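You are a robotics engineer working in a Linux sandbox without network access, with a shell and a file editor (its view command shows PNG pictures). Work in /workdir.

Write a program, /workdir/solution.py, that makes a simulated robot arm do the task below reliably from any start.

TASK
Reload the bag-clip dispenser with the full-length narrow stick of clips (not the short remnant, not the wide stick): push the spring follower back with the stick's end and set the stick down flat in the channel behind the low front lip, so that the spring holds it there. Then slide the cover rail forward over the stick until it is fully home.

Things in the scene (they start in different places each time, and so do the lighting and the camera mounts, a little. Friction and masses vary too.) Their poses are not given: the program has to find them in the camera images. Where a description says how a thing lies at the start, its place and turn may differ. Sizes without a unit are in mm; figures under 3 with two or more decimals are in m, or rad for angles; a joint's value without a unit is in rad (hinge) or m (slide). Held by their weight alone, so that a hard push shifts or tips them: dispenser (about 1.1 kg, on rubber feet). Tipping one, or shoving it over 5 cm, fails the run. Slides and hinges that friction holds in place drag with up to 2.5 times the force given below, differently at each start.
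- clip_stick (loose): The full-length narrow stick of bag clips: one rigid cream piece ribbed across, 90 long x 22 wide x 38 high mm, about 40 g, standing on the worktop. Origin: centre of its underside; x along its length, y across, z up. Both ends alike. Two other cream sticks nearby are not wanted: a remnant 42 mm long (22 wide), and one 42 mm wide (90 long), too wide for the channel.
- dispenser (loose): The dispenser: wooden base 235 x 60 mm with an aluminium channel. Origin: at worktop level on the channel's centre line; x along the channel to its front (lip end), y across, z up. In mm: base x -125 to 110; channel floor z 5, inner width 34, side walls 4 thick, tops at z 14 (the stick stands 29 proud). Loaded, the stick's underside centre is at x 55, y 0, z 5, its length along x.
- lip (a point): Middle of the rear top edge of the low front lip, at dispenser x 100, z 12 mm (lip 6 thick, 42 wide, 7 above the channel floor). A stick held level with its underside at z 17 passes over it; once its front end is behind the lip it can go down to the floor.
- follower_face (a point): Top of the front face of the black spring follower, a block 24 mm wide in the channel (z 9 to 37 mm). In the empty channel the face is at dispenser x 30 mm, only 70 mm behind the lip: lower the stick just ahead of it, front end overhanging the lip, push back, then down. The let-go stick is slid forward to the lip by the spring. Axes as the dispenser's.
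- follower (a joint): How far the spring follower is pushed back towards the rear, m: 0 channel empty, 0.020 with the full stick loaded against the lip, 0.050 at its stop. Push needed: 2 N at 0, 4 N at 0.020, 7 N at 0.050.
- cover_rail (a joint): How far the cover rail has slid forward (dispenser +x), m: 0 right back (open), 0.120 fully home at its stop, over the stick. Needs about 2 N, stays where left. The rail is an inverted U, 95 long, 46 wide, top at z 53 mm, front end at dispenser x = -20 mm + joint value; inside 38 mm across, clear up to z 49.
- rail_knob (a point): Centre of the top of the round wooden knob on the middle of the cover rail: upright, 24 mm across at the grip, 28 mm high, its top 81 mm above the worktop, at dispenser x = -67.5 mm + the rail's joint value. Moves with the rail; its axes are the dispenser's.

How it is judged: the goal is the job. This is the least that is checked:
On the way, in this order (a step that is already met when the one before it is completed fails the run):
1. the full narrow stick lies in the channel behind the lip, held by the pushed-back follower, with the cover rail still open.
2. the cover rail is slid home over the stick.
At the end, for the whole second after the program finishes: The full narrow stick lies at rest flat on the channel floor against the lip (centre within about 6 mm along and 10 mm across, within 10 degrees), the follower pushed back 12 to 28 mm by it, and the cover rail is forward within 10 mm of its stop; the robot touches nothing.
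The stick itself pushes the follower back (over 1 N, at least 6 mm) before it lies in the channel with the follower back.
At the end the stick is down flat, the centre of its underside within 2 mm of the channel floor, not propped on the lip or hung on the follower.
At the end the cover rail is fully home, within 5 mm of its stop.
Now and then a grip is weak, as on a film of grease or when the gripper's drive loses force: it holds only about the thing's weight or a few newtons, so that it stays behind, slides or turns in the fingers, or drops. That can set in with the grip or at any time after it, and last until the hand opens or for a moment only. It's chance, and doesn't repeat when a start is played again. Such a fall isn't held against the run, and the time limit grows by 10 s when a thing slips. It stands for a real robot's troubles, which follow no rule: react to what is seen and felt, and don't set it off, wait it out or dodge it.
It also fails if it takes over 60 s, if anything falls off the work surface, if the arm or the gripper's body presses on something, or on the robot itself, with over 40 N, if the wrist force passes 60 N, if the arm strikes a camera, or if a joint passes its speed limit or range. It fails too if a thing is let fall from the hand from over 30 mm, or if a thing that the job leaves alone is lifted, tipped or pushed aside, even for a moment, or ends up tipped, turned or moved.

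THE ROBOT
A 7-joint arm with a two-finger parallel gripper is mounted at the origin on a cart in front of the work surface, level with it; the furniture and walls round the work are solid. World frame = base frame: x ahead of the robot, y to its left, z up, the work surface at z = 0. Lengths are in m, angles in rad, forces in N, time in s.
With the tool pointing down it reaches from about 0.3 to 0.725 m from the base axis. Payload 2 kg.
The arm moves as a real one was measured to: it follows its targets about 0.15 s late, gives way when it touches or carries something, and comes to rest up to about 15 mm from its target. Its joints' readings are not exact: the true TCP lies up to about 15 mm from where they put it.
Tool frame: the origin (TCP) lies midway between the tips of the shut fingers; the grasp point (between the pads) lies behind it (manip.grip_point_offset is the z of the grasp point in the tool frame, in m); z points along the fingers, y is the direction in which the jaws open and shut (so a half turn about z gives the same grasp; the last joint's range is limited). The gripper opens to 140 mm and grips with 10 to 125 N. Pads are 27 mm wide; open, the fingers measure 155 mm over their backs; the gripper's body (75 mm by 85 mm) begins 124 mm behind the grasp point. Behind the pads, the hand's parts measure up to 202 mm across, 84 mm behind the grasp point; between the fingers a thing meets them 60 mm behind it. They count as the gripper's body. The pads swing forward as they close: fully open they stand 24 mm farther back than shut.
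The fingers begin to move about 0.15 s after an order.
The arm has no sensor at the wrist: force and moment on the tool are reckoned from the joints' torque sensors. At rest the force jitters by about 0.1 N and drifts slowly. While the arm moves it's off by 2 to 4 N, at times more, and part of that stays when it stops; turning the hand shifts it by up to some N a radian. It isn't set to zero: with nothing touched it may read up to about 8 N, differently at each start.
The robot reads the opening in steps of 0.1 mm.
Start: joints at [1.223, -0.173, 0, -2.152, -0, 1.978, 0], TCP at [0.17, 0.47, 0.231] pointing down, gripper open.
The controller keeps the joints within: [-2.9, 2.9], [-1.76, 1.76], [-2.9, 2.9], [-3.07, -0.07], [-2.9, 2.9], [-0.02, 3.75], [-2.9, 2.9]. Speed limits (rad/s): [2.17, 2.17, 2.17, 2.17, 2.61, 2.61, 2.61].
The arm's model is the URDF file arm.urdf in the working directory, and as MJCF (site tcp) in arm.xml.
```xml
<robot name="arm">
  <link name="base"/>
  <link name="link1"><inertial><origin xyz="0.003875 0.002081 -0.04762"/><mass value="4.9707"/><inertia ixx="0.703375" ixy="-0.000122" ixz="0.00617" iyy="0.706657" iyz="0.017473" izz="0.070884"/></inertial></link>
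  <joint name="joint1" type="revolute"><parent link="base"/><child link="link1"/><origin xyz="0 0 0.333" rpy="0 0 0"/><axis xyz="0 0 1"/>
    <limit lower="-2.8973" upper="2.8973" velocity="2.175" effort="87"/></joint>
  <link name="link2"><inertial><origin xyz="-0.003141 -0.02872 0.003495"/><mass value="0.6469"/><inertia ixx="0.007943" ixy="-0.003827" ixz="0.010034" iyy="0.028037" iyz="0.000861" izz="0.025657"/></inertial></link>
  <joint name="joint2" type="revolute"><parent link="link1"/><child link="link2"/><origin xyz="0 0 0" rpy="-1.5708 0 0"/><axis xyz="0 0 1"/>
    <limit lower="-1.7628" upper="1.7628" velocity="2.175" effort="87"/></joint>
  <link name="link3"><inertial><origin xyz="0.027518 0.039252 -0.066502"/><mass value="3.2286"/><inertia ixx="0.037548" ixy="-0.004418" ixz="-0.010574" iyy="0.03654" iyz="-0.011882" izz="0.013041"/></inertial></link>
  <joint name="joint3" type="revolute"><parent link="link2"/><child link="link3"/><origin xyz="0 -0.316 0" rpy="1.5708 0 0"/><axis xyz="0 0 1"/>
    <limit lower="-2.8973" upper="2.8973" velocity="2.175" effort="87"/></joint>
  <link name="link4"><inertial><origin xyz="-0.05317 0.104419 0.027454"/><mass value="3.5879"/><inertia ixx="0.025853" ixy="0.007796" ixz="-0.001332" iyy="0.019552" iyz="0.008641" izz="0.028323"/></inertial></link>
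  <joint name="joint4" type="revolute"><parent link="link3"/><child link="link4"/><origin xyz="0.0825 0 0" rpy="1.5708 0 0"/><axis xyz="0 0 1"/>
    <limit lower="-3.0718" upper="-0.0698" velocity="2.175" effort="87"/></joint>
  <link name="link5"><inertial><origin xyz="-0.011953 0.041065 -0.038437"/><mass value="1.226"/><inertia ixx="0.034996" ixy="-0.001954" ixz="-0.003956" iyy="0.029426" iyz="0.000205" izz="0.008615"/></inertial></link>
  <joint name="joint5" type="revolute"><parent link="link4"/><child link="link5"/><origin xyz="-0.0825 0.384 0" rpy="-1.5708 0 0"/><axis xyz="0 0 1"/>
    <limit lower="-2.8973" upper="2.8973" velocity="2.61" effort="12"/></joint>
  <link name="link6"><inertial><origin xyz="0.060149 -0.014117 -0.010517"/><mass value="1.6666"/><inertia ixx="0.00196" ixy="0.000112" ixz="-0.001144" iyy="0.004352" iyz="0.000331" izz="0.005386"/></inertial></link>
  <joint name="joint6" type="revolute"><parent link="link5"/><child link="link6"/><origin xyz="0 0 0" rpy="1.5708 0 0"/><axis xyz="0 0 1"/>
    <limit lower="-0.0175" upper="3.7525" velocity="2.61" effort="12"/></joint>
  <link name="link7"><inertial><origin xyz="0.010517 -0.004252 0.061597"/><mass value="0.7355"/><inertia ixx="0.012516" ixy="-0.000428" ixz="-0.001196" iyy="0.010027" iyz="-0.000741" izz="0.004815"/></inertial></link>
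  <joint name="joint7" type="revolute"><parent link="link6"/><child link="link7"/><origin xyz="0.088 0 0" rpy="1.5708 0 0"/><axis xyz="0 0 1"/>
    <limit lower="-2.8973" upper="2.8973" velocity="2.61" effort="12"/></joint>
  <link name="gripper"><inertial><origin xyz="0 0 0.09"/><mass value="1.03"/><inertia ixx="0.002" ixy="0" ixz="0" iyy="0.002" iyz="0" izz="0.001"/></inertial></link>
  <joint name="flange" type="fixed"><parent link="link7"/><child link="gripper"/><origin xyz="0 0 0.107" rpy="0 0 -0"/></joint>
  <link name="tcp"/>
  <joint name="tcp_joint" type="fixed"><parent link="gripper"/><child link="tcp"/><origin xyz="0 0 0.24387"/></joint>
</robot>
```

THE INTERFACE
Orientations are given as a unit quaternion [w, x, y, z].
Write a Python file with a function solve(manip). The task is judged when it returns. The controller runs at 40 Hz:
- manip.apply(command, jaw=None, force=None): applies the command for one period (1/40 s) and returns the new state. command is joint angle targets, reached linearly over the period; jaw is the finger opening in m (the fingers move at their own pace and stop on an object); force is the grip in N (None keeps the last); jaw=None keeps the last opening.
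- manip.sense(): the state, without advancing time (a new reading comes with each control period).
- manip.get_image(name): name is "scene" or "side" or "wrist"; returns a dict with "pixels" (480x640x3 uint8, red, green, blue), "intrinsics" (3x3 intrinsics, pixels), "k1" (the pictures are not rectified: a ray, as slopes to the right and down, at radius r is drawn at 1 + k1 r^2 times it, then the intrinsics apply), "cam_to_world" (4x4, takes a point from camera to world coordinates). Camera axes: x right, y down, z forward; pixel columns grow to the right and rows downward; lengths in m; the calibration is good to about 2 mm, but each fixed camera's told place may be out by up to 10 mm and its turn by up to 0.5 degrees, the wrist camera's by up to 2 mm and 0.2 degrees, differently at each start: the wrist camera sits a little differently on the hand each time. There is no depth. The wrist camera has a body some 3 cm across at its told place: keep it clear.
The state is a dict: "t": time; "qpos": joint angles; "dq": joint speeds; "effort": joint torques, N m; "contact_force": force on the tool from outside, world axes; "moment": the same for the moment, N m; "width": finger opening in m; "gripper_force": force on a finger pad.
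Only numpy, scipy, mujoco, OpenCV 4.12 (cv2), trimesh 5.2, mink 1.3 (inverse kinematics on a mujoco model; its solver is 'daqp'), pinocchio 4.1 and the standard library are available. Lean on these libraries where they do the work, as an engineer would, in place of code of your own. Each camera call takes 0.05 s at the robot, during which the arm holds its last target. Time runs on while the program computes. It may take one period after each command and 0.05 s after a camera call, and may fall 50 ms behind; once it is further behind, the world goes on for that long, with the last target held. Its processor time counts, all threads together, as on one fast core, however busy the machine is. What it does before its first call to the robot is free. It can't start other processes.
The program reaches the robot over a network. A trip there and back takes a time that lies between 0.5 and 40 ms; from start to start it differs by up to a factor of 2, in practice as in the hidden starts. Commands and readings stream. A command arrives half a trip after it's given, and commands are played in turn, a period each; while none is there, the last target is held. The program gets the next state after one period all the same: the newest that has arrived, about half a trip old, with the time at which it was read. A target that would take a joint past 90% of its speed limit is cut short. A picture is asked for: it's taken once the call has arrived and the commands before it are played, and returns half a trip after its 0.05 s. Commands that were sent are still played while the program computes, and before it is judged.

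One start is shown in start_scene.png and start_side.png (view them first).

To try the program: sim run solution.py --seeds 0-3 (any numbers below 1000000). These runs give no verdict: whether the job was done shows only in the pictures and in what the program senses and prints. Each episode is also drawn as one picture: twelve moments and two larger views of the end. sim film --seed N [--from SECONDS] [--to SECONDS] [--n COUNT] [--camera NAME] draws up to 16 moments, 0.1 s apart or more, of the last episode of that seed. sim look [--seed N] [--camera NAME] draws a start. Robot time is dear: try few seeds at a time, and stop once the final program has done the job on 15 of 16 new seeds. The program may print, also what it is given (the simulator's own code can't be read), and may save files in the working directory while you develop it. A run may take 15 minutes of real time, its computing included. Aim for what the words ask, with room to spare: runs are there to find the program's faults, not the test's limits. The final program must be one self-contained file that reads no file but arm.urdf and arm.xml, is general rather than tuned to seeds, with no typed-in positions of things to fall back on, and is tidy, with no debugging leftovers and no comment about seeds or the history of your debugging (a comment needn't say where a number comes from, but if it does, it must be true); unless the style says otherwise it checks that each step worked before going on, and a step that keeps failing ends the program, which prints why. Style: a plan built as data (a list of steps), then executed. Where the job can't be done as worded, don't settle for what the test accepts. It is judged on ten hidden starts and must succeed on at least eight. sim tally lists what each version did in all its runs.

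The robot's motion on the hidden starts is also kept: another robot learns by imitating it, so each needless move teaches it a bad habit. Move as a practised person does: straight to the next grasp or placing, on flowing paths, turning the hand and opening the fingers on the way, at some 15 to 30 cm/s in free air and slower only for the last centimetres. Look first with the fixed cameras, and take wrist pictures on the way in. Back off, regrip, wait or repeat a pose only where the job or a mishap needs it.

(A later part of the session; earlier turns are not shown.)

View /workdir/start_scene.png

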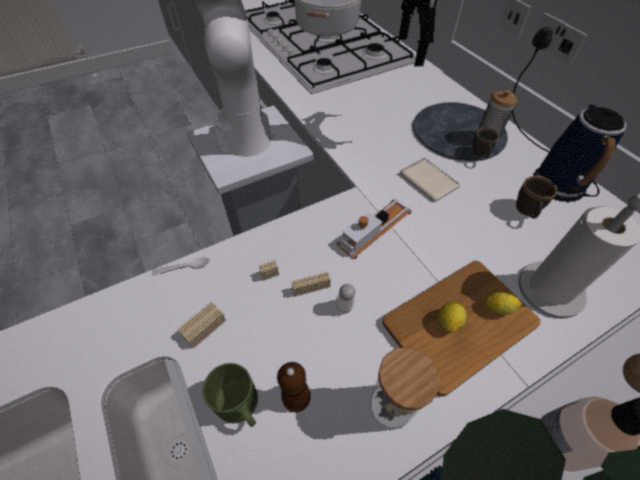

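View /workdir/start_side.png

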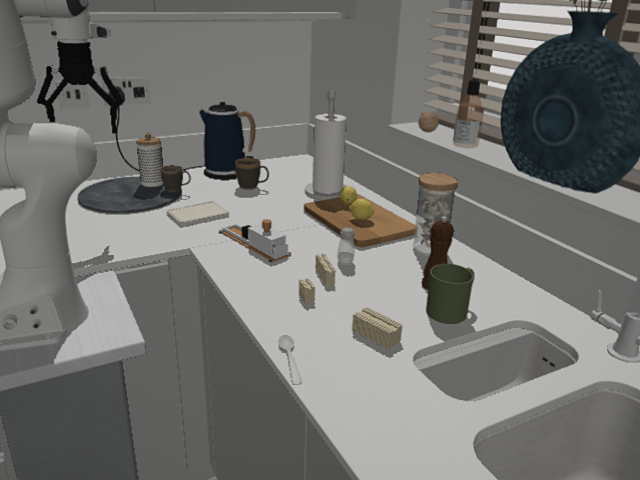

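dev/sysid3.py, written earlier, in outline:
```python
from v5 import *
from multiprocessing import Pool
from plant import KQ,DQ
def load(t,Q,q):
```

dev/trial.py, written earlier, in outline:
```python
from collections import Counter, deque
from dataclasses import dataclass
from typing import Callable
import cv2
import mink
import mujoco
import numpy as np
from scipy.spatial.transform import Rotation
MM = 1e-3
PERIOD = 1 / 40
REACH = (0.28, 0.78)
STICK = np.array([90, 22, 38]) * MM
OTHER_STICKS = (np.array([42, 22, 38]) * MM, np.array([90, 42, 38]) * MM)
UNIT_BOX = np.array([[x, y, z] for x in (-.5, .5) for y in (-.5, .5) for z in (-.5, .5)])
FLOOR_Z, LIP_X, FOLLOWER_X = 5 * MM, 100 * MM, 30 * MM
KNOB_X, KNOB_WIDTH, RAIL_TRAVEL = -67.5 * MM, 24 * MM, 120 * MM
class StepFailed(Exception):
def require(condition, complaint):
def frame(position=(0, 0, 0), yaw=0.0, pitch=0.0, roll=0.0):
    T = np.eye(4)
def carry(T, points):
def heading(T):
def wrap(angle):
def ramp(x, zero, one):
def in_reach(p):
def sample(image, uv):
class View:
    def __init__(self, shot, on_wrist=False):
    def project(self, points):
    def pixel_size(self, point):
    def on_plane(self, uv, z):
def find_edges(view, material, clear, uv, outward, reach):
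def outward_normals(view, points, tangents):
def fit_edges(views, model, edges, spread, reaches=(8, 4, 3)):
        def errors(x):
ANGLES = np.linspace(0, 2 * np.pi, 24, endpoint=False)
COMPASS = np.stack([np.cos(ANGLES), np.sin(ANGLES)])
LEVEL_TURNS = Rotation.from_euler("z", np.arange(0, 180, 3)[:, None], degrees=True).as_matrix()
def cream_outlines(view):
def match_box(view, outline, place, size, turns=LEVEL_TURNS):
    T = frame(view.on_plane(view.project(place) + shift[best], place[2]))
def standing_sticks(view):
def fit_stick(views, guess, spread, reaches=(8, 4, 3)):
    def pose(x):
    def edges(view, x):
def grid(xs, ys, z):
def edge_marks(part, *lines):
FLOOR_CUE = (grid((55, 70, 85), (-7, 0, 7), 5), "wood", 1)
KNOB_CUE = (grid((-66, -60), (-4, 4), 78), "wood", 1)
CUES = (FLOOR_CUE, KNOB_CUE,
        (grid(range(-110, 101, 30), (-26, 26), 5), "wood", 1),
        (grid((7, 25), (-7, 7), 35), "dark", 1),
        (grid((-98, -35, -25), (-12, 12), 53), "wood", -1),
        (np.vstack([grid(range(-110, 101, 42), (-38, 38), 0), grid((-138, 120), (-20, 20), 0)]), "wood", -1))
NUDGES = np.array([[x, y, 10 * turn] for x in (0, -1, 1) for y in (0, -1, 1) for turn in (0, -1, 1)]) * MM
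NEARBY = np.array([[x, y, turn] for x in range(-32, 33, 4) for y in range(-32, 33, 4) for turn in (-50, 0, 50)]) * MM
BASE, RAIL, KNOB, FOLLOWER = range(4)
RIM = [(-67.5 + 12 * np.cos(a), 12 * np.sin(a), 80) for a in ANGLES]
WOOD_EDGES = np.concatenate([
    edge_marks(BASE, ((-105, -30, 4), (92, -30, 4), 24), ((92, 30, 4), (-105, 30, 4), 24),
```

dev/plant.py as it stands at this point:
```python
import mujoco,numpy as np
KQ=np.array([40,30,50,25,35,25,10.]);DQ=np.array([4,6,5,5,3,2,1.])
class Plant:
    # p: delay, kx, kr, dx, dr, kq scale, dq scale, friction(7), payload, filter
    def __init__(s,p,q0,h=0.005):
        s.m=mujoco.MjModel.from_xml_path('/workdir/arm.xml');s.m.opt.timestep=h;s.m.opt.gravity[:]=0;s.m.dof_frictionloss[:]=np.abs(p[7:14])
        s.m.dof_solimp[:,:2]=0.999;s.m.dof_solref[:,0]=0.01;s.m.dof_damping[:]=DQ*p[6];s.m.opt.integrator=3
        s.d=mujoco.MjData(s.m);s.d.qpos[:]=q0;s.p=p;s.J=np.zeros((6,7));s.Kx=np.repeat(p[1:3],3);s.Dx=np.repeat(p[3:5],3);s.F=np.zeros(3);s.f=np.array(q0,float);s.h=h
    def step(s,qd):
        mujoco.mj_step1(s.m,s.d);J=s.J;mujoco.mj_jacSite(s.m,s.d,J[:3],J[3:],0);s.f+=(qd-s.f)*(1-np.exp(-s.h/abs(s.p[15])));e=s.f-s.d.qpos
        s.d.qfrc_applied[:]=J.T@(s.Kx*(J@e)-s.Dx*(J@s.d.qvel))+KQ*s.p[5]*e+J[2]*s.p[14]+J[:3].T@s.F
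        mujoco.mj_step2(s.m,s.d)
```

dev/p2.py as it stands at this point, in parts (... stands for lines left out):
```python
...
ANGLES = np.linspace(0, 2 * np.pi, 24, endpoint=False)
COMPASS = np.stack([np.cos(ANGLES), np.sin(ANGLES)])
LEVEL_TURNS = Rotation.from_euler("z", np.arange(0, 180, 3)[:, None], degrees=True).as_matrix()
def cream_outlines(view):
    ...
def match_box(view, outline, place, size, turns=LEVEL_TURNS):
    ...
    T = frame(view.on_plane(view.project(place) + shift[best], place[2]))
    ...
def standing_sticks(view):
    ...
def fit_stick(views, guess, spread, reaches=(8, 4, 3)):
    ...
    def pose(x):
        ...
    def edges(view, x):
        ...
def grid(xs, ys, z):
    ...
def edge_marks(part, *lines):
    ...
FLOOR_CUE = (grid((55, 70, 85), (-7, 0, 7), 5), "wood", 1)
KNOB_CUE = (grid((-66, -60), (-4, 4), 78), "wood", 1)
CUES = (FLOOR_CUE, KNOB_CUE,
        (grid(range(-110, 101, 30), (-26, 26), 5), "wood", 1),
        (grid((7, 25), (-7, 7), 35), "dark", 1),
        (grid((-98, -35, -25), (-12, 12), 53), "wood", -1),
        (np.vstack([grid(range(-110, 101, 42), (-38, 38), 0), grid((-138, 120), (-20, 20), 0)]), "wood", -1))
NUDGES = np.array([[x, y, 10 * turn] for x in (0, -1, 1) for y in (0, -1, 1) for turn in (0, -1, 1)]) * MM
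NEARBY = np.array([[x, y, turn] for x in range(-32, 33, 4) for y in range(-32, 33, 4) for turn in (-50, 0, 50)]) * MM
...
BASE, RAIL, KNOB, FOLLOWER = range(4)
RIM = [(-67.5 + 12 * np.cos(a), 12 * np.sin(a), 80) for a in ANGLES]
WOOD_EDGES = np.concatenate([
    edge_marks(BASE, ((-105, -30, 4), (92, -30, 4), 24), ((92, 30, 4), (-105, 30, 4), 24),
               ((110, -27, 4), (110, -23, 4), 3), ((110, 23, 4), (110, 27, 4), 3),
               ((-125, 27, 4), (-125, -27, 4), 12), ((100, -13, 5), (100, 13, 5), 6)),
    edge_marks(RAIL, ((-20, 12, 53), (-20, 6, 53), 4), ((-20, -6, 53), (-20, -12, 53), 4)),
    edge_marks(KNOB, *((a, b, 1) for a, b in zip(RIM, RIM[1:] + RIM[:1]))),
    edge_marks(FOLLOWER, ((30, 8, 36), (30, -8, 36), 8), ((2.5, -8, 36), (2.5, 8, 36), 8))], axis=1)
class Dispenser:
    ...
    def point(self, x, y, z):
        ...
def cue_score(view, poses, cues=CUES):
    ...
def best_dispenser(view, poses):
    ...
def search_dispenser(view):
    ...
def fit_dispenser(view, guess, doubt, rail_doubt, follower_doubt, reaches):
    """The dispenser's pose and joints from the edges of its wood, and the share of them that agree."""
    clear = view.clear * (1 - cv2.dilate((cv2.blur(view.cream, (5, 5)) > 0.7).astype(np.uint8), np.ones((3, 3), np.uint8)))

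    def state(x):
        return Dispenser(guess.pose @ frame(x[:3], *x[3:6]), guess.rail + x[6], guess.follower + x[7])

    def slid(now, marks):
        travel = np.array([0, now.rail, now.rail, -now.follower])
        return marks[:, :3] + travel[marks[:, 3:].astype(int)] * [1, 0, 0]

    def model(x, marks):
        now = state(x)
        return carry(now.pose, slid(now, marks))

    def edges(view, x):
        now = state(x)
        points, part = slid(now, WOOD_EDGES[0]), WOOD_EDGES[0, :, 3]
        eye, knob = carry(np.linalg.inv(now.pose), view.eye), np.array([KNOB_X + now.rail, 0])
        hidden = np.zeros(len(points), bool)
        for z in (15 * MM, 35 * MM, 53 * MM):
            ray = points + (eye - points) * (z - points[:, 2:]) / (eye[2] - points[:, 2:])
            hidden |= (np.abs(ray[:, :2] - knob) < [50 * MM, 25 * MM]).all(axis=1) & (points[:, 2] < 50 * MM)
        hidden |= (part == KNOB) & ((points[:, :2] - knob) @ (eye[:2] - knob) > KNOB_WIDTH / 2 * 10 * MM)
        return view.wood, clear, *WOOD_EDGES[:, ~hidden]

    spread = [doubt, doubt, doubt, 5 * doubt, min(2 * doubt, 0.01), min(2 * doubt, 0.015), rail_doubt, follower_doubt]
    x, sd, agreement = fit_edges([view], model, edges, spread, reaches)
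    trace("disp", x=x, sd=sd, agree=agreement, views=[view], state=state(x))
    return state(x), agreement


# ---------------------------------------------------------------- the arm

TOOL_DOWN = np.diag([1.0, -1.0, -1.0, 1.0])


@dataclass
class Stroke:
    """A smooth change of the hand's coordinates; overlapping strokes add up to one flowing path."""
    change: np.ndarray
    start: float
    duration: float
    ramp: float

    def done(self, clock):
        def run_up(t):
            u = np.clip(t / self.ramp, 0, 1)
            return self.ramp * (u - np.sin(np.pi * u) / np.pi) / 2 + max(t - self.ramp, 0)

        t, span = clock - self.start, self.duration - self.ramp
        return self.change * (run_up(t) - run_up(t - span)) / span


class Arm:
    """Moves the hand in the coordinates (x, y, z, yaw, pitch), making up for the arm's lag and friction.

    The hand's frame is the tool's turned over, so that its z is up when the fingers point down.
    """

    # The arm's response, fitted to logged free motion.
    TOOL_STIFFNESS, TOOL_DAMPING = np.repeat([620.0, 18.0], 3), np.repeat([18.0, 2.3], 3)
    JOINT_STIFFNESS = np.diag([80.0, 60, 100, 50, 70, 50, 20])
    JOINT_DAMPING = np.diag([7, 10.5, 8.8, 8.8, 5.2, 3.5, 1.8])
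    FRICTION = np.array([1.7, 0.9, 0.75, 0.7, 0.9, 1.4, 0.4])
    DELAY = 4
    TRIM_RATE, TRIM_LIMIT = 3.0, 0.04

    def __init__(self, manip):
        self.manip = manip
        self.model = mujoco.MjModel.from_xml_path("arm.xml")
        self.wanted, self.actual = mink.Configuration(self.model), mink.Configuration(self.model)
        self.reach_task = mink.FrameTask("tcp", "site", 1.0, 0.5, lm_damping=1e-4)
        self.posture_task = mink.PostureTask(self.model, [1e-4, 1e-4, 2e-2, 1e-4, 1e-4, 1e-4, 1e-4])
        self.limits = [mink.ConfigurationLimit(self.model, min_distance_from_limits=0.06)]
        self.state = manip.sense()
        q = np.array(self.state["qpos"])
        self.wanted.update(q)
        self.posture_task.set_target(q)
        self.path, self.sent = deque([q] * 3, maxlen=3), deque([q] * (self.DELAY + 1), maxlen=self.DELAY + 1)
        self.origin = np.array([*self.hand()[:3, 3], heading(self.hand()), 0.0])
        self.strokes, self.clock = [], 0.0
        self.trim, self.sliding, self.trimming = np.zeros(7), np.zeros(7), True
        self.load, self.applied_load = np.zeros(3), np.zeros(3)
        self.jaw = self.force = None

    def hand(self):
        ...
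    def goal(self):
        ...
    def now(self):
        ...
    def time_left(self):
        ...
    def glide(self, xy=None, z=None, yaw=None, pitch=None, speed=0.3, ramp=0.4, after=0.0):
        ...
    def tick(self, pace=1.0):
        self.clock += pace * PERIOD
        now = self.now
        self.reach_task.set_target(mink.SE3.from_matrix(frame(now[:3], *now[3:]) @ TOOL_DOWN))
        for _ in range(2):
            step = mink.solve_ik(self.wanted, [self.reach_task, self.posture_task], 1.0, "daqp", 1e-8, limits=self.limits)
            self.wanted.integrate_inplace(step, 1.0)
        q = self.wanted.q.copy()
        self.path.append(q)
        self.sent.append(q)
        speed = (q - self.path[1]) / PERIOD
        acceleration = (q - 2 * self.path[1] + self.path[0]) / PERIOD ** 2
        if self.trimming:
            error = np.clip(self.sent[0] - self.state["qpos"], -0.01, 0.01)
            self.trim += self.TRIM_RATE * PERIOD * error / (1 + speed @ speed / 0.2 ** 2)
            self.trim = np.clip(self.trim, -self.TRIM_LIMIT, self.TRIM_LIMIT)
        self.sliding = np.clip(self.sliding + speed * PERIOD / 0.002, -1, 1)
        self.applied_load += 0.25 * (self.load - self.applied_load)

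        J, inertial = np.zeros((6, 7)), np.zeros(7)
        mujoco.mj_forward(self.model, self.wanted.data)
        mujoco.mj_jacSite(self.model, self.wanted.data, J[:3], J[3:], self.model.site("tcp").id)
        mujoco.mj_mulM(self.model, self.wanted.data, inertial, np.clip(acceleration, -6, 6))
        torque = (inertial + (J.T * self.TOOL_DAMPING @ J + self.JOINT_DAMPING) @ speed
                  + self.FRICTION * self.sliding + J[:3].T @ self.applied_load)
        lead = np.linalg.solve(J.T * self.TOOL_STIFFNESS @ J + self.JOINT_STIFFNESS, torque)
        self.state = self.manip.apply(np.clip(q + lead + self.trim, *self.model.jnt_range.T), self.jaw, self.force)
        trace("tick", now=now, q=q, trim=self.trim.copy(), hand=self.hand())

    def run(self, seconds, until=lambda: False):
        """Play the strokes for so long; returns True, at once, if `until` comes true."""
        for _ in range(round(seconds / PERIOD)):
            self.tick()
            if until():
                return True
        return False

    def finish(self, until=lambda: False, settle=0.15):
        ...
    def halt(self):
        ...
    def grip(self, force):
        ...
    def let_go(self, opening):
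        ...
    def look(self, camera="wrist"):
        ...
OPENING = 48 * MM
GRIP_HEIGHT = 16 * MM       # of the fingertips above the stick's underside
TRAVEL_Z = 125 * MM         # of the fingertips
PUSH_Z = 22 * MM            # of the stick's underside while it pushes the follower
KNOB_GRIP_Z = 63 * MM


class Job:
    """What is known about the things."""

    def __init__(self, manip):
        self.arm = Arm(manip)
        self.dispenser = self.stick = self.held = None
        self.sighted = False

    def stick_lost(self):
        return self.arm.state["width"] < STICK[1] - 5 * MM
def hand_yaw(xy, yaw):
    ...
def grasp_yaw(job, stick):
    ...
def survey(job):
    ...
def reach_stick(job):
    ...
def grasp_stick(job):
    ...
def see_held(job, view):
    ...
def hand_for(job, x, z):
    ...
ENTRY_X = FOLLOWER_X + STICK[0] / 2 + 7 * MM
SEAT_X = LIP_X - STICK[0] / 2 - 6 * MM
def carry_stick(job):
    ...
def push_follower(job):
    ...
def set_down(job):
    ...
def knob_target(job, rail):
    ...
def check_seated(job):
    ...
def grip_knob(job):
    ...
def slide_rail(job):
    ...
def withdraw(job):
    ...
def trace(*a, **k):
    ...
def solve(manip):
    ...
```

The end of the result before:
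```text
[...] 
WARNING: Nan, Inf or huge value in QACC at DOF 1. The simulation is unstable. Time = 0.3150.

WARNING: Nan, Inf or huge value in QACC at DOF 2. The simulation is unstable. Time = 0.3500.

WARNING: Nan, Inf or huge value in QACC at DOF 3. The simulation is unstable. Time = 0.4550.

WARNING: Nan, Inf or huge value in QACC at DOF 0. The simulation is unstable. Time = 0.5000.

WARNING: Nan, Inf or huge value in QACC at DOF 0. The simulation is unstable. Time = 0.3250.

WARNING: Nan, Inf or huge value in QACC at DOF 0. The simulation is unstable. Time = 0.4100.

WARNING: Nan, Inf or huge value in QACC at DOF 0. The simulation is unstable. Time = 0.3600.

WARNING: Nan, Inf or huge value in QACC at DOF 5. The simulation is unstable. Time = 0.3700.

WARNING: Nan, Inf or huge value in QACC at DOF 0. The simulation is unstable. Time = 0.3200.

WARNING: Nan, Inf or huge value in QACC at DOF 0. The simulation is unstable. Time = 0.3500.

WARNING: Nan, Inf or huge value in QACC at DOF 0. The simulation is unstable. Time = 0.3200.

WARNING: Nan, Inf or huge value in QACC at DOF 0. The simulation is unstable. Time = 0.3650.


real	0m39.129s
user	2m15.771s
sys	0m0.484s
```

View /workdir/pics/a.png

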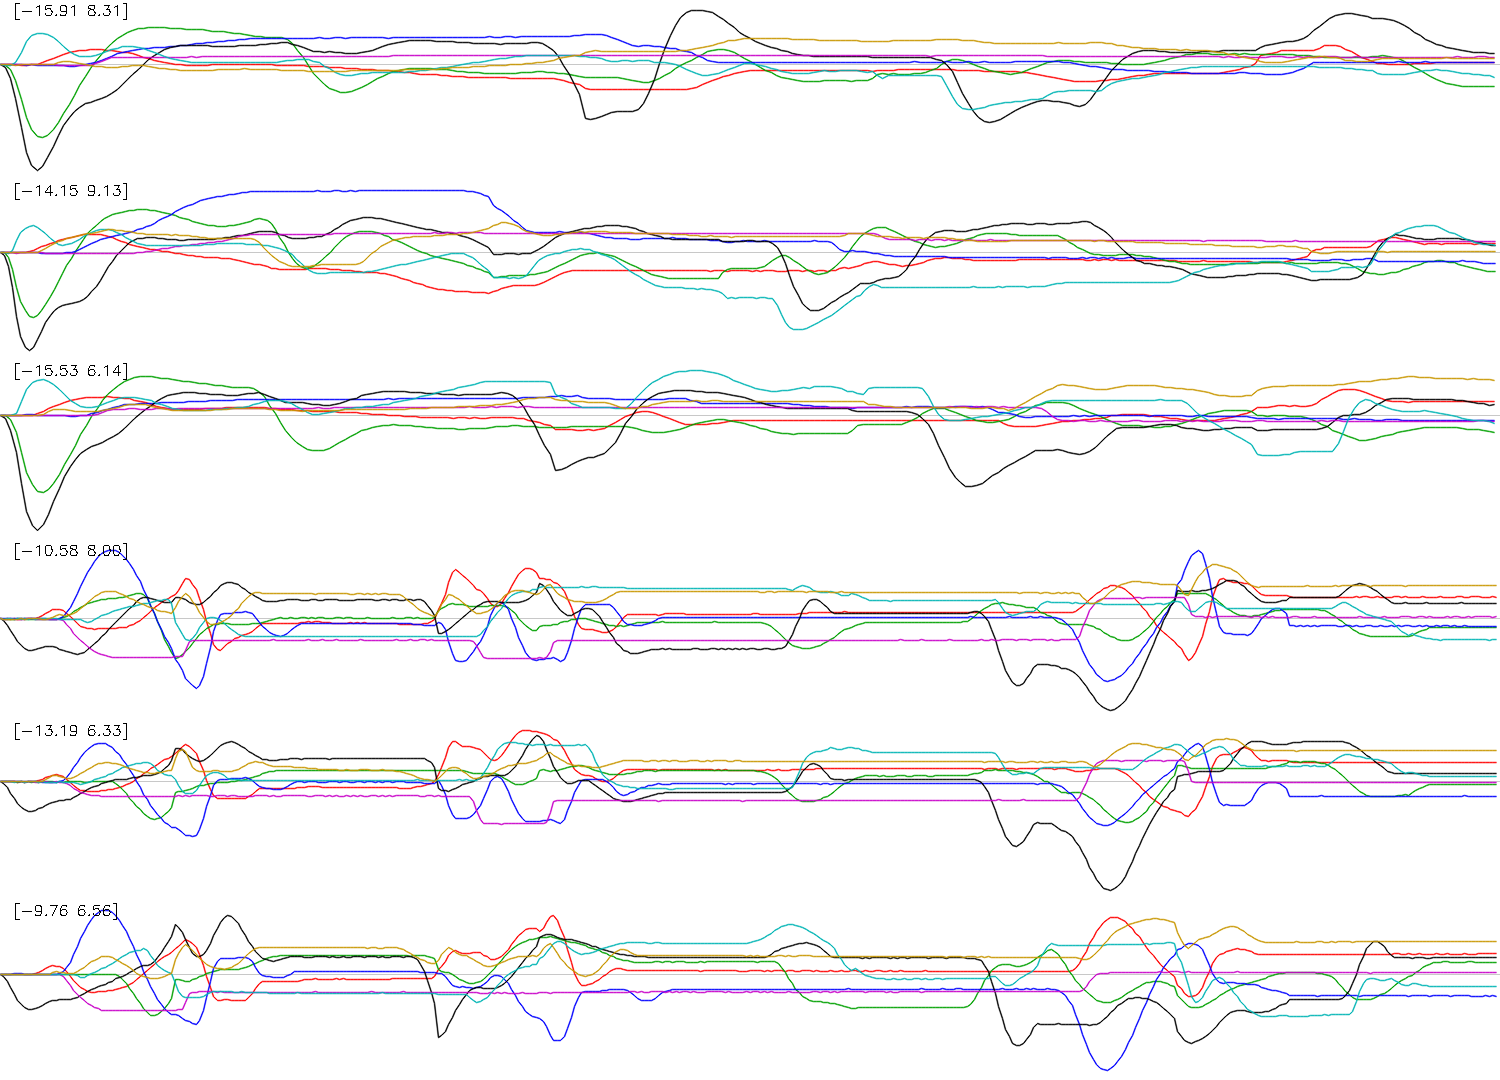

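```bash
cd /workdir/dev; rm -f MUJOCO_LOG.TXT; cat > fr.py <<'E'
from sysid3 import *
import trial
A=trial.Arm;J=np.zeros((6,7));rows=[]
for t,q,tt,QQ in R:
    U=np.stack([np.interp(t-0.115,tt,QQ[:,j]) for j in range(7)],1);v=np.gradient(q,t,axis=0);a=np.gradient(v,t,axis=0)
    for i in range(5,len(t)-2):
        if t[i+2]-t[i-5]>0.18: continue
        dd.qpos[:]=q[i];mujoco.mj_forward(m,dd);mujoco.mj_jacSite(m,dd,J[:3],J[3:],0);Ma=np.zeros(7);mujoco.mj_mulM(m,dd,Ma,a[i])
        rows.append(((J.T*A.TOOL_STIFFNESS@J+A.JOINT_STIFFNESS)@(U[i]-q[i])-(J.T*A.TOOL_DAMPING@J+A.JOINT_DAMPING)@v[i]-Ma,v[i]))
T,V=map(np.array,zip(*rows));ims=[]
for j in range(7):
    im=np.full((400,500,3),255,np.uint8);cv2.line(im,(0,200),(500,200),0);cv2.line(im,(250,0),(250,400),0)
    for x,y in zip(V[:,j],T[:,j]): cv2.circle(im,(int(250+x*500),int(200-y*40)),1,(255,0,0),-1)
    ims.append(im);print(j,[round(np.median(T[(V[:,j]*s>0.01)&(V[:,j]*s<0.25),j]),2) for s in (1,-1)])
save('../pics/a.png',np.vstack([np.hstack(ims[:4]),np.hstack(ims[4:]+ims[:1])]))
E
python fr.py 2>&1 | tail -8
```

View /workdir/pics/a.png

```text
  ret = ret.dtype.type(ret / rcount)
0 [np.float64(1.25), np.float64(-1.14)]
1 [np.float64(-1.37), np.float64(-2.38)]
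2 [np.float64(1.3), np.float64(-0.64)]
3 [np.float64(2.52), np.float64(1.42)]
4 [np.float64(nan), np.float64(nan)]
5 [np.float64(2.72), np.float64(-2.32)]
6 [np.float64(0.88), np.float64(-0.66)]
```

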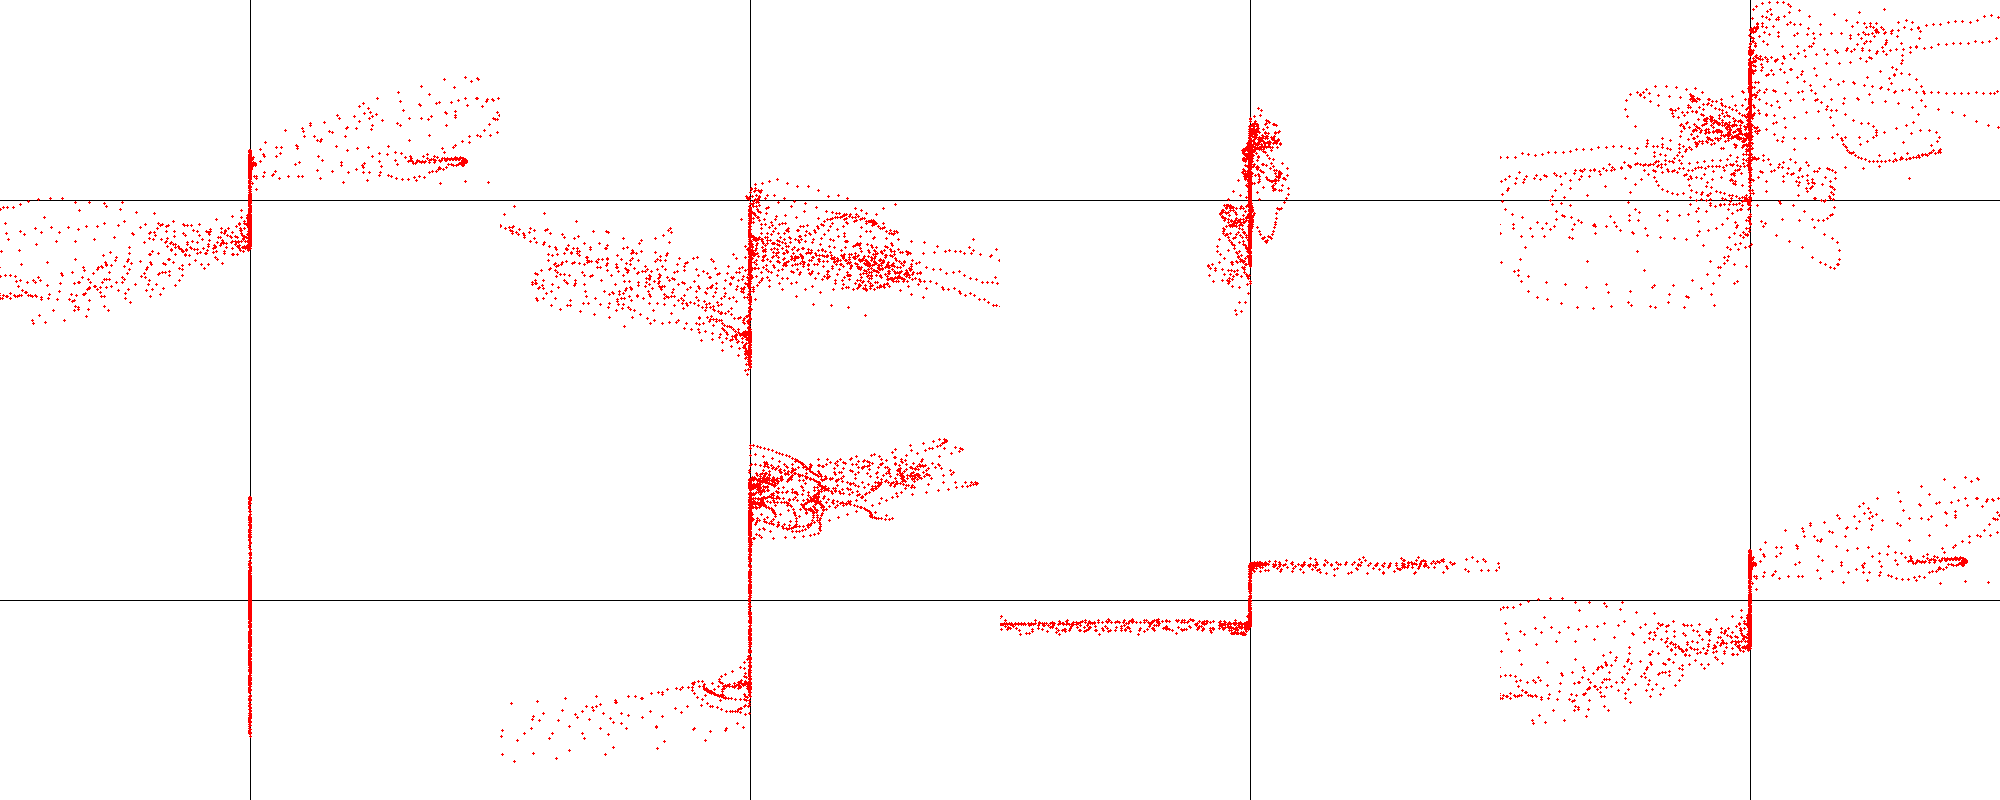

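```bash
cd /workdir/dev; cat > fr2.py <<'E'
from sysid3 import *
from scipy.signal import lfilter
EF=[]
for s in (0,1,2):
    D=pickle.load(open('../data/s%d.pkl'%s,'rb'));EF.append([(x[1]['effort'],x[1]['dq']) for x in D['states'][:len(R[s][0])]])
for f in sorted(glob.glob('../data/exp_*')): EF.append([(l[2]['effort'],l[2]['dq']) for l in pickle.load(open(f,'rb'))['log']])
J=np.zeros((6,7));G=[]
for (t,q,tt,QQ),E in zip(R,EF):
    E=np.array(E);v=E[:,1];a=np.gradient(v,t,axis=0);o=[]
    for i in range(len(t)):
        dd.qpos[:]=q[i];dd.qvel[:]=0;mujoco.mj_forward(m,dd);mujoco.mj_jacSite(m,dd,J[:3],J[3:],0);Ma=np.zeros(7);mujoco.mj_mulM(m,dd,Ma,a[i]);g=dd.qfrc_bias.copy();dd.qvel[:]=v[i];mujoco.mj_forward(m,dd)
        o.append((J[:3].T@J[:3],J[3:].T@J[3:],E[i,0]-g,Ma+dd.qfrc_bias-g,J[2].copy()))
    G.append((v,*map(np.array,zip(*o))))
def design(dl,tau):
    X=[];Y=[];Z=[]
    for k,((t,q,tt,QQ),(v,A,B,E,Ma,Jz)) in enumerate(zip(R,G)):
        T=np.arange(t[0],t[-1],0.002);al=1-np.exp(-0.002/tau);d=dl+[0,-0.009,0][k%3]
        U=np.stack([np.interp(t,T,lfilter([al],[1,al-1],np.interp(T-d,tt,QQ[:,j])-q[0,j])+q[0,j]) for j in range(7)],1);e=U-q
        mv=lambda M,x:np.einsum('nij,nj->ni',M,x)[...,None]
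        b=np.zeros((len(t),7,42));b[:,:,7*k:7*k+7]=np.eye(7)
        X.append(np.concatenate([mv(A,e),mv(B,e),-mv(A,v),-mv(B,v),e[...,None]*np.eye(7),-v[...,None]*np.eye(7),b],2)[8:]);Y.append(E[8:]);Z.append(np.stack([Ma,v,Jz],1)[8:])
    return map(np.concatenate,(X,Y,Z))
best=None
for dl in np.arange(0.02,0.12,0.01):
  for tau in (0.005,0.02,0.035,0.05,0.07):
    X,Y,Z=design(dl,tau);p=np.linalg.lstsq(X.reshape(-1,60),Y.ravel(),rcond=None)[0];r=(X@p-Y).std()
    if best is None or r<best[0]: best=(r,dl,tau,p,X,Y,Z)
r,dl,tau,p,X,Y,Z=best;print(r,dl,tau,p[:4],p[4:11],p[11:18],(X@p-Y).std(0),sep='\n')
T=X[...,:18]@p[:18]-Z[:,0];V=Z[:,1];ims=[]
for j in range(7):
    im=np.full((400,500,3),255,np.uint8);cv2.line(im,(0,200),(500,200),0);cv2.line(im,(250,0),(250,400),0)
    for x,y in zip(V[:,j],T[:,j]): cv2.circle(im,(int(250+x*500),int(200-y*40)),1,(255,0,0),-1)
    ims.append(im);print(j,[round(np.median(T[(V[:,j]*s>0.01)&(V[:,j]*s<0.25),j]),2) for s in (1,-1)])
save('../pics/a.png',np.vstack([np.hstack(ims[:4]),np.hstack(ims[4:]+ims[:1])]))
E
python fr2.py 2>/dev/null | tail -18
```

View /workdir/pics/a.png

```text
0.7187371019507286
0.09999999999999999
0.005
[393.481  -7.198  18.218  -1.323]
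[74.076 74.078 59.421 16.583 57.605 33.053 13.245]
[  9.05    8.685  -1.336   3.566 -18.404   5.072   1.065]
[0.868 0.712 0.929 0.991 0.38  0.486 0.362]
0 [np.float64(1.14), np.float64(-0.94)]
1 [np.float64(-0.15), np.float64(-2.23)]
2 [np.float64(0.66), np.float64(-0.58)]
3 [np.float64(1.48), np.float64(0.55)]
4 [np.float64(0.11), np.float64(-0.44)]
5 [np.float64(1.21), np.float64(-0.96)]
6 [np.float64(0.22), np.float64(-0.13)]
```

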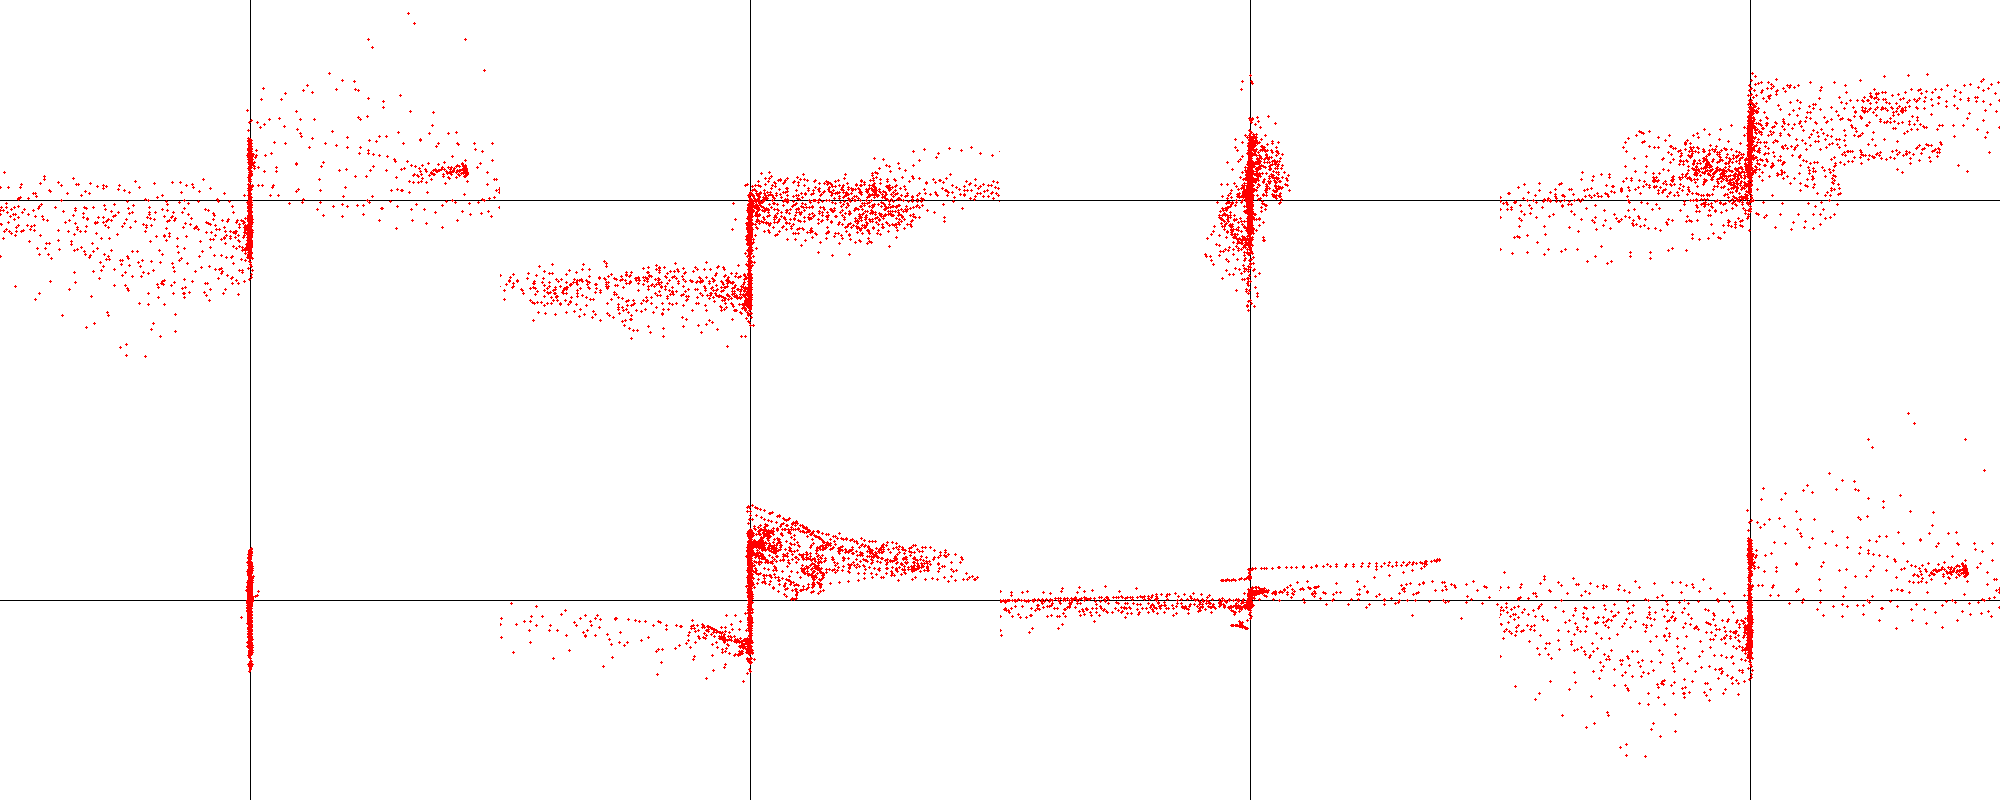

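```bash
cd /workdir/dev; python - <<'E'
s=open('p2.py').read()
a=s.index('    # The arm\'s response');b=s.index('    def __init__(self, manip):\n        self.manip')
s=s[:a]+'''    # The arm's response, fitted to logged free motion and rounded.
    TOOL_STIFFNESS, TOOL_DAMPING = np.repeat([575.0, 11.0], 3), np.repeat([17.0, 1.5], 3)
    JOINT_STIFFNESS = np.diag([130.0, 82, 45, 43, 100, 47, 11])
    JOINT_DAMPING = np.diag([10.5, 10, 10, 6.7, 3.3, 3.2, 0.8])
    FRICTION = np.array([1.3, 1.35, 0.6, 0.8, 0.0, 1.5, 0.35])
    SAG = 3.5
    DELAY = 5
    # What is left over is trimmed out by integrating the tool's error into a force and a moment.
    TRIM_GAIN, TRIM_LIMIT = np.repeat([3000.0, 30.0], 3), np.repeat([7.0, 1.0], 3)

'''+s[b:]
a=s.index('        if self.trimming:');b=s.index('        lead = np')
s=s[:a]+'''        J, inertial = np.zeros((6, 7)), np.zeros(7)
        mujoco.mj_forward(self.model, self.wanted.data)
        mujoco.mj_jacSite(self.model, self.wanted.data, J[:3], J[3:], self.model.site("tcp").id)
        mujoco.mj_mulM(self.model, self.wanted.data, inertial, np.clip(acceleration, -6, 6))
        error = J @ (self.sent[0] - self.state["qpos"])
        if self.pressing:
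            error[2] = 0
        self.trim += self.TRIM_GAIN * PERIOD * error / (1 + speed @ speed / 0.2 ** 2)
        self.trim = np.clip(self.trim, -self.TRIM_LIMIT, self.TRIM_LIMIT)
        self.sliding = np.clip(self.sliding + speed * PERIOD / 0.002, -1, 1)
        self.applied_load += 0.25 * (self.load + [0, 0, self.SAG] - self.applied_load)
        torque = (inertial + (J.T * self.TOOL_DAMPING @ J + self.JOINT_DAMPING) @ speed
                  + self.FRICTION * self.sliding + J[:3].T @ self.applied_load + J.T @ self.trim)
'''+s[b:]
s=s.replace('q + lead + self.trim','q + lead').replace('self.trim, self.sliding, self.trimming = np.zeros(7), np.zeros(7), True','self.trim, self.sliding, self.pressing = np.zeros(6), np.zeros(7), False')
open('p2.py','w').write(s)
E
cp trial.py old.py; cat p1.py p2.py > new.py; cat > fake.py <<'E'
import mujoco,numpy as np,os
from plant import KQ,DQ
os.chdir('/workdir')
P3=np.load('dev/plant3.npy');P1=np.r_[0.03,626,18,17.6,2.3,KQ*2.06,DQ*1.75,2.4,1.26,.96,.93,3.5,1.97,.6,3.2,0.09]
class Fake:
    def __init__(s,p,fs=1):
        s.p=p;m=s.m=mujoco.MjModel.from_xml_path('arm.xml');m.opt.timestep=0.005;m.opt.gravity[:]=0;m.dof_frictionloss[:]=p[19:26]*fs;m.dof_solimp[:,:2]=0.999;m.dof_solref[:,0]=0.01;m.dof_damping[:]=p[12:19];m.opt.integrator=3
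        s.d=mujoco.MjData(m);s.d.qpos[:]=s.f=s.c=np.array([1.223,-0.173,0,-2.152,0,1.978,0]);s.h=[s.c]*30;s.F=np.zeros(3);s.J=np.zeros((6,7))
    def sense(s): return dict(qpos=s.d.qpos.copy(),dq=s.d.qvel.copy(),t=s.d.time,width=0.02)
    def apply(s,c,*a):
        p,d,J=s.p,s.d,s.J
        for k in range(5):
            s.h.append(s.c+(c-s.c)*(k+1)/5);mujoco.mj_step1(s.m,d);mujoco.mj_jacSite(s.m,d,J[:3],J[3:],0);s.f=s.f+(s.h[-18]-s.f)*(1-np.exp(-0.005/p[0]));e=s.f-d.qpos
            d.qfrc_applied[:]=J.T@(np.repeat(p[1:3],3)*(J@e)-np.repeat(p[3:5],3)*(J@d.qvel))+p[5:12]*e-J[2]*p[26]+J[:3].T@s.F;mujoco.mj_step2(s.m,d)
        s.c=c;return s.sense()
E
cat > ctl3.py <<'E'
from fake import *
import old,new
np.set_printoptions(precision=1,suppress=True,linewidth=200)
old.trace=new.trace=lambda *a,**k:None
def test(M,p,fs,dp,sp,dy,sy):
    f=Fake(p,fs);a=M.Arm(f);E=[];u=np.array([np.cos(dy),np.sin(dy)])
    def look():
        for _ in range(4): f.apply(f.c)
        a.sent.extend([a.sent[-1]]*3);a.state=f.sense()
    rec=lambda:E.append(np.linalg.norm(a.hand()[:3,3]-a.goal[:3])*1e3)
    a.run(a.glide(sp,.11,sy,ramp=.5)-.15);look();a.glide(sp+[.012,-.012],ramp=.28);a.glide(z=.02,speed=.17,ramp=.5);a.finish(settle=.3);rec();a.run(.3)
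    a.glide(z=.125,speed=.25);a.run(a.glide(dp,yaw=dy,ramp=.55,after=.4)-.15);look();a.glide(dp+[.012,-.012],ramp=.3);a.glide(z=.04,speed=.15,ramp=.55);a.finish();rec();look()
    a.glide(a.goal[:2]-u*.033,speed=.025,ramp=.3);a.run(.3);a.load=np.r_[-3*u,0];f.F[:2]=4*u;a.finish();rec();a.glide(z=.023,speed=.03,ramp=.3);a.finish();rec()
    a.load=np.zeros(3);f.F[:]=0;a.glide(z=.067,speed=.15,ramp=.3);a.run(.5);look();a.glide(a.goal[:2]-u*.115,speed=.2,ramp=.45);a.finish(settle=.3);rec()
    return E
def ev(M): 
    E=np.array([test(M,p,fs,np.array(dp),np.array(sp),dy,sy) for p in (P1,P3) for fs in (.8,1.2) for dp,sp,dy,sy in (((.5,.2),(.6,-.16),1.3,.4),((.62,.2),(.45,-.3),1.9,1.9),((.46,.3),(.45,-.2),1.6,-.5))]);return E.mean(0),E.max(0)
print('old',*ev(old))
for g,r in ((2000,30),(3000,0),(3000,30),(3000,80),(4000,30),(5000,30)):
    new.Arm.TRIM_GAIN=np.repeat([g,r],3.);print(g,r,*ev(new))
E
sed -i 's/,3\.);print/,3)*1.;print/' ctl3.py; OMP_NUM_THREADS=1 python ctl3.py
```

```text
old [2.3 1.3 1.2 1.7 2. ] [3.1 2.  2.3 2.2 3.7]
2000 30 [0.8 1.3 0.5 0.9 0.7] [1.5 2.1 1.  1.3 1.2]
3000 0 [1.  0.9 0.8 1.1 0.9] [1.3 1.4 1.9 1.4 2.3]
3000 30 [1.  0.8 0.8 1.1 0.9] [1.3 1.4 1.9 1.4 2.3]
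3000 80 [0.9 0.8 0.9 1.1 0.8] [1.3 1.5 2.1 1.5 2.2]
4000 30 [1.1 1.  2.3 1.8 1.3] [1.3 1.6 5.5 3.4 3. ]
5000 30 [1.2 1.3 5.2 4.5 2. ] [ 1.5  2.3 10.5  8.2  3. ]
```

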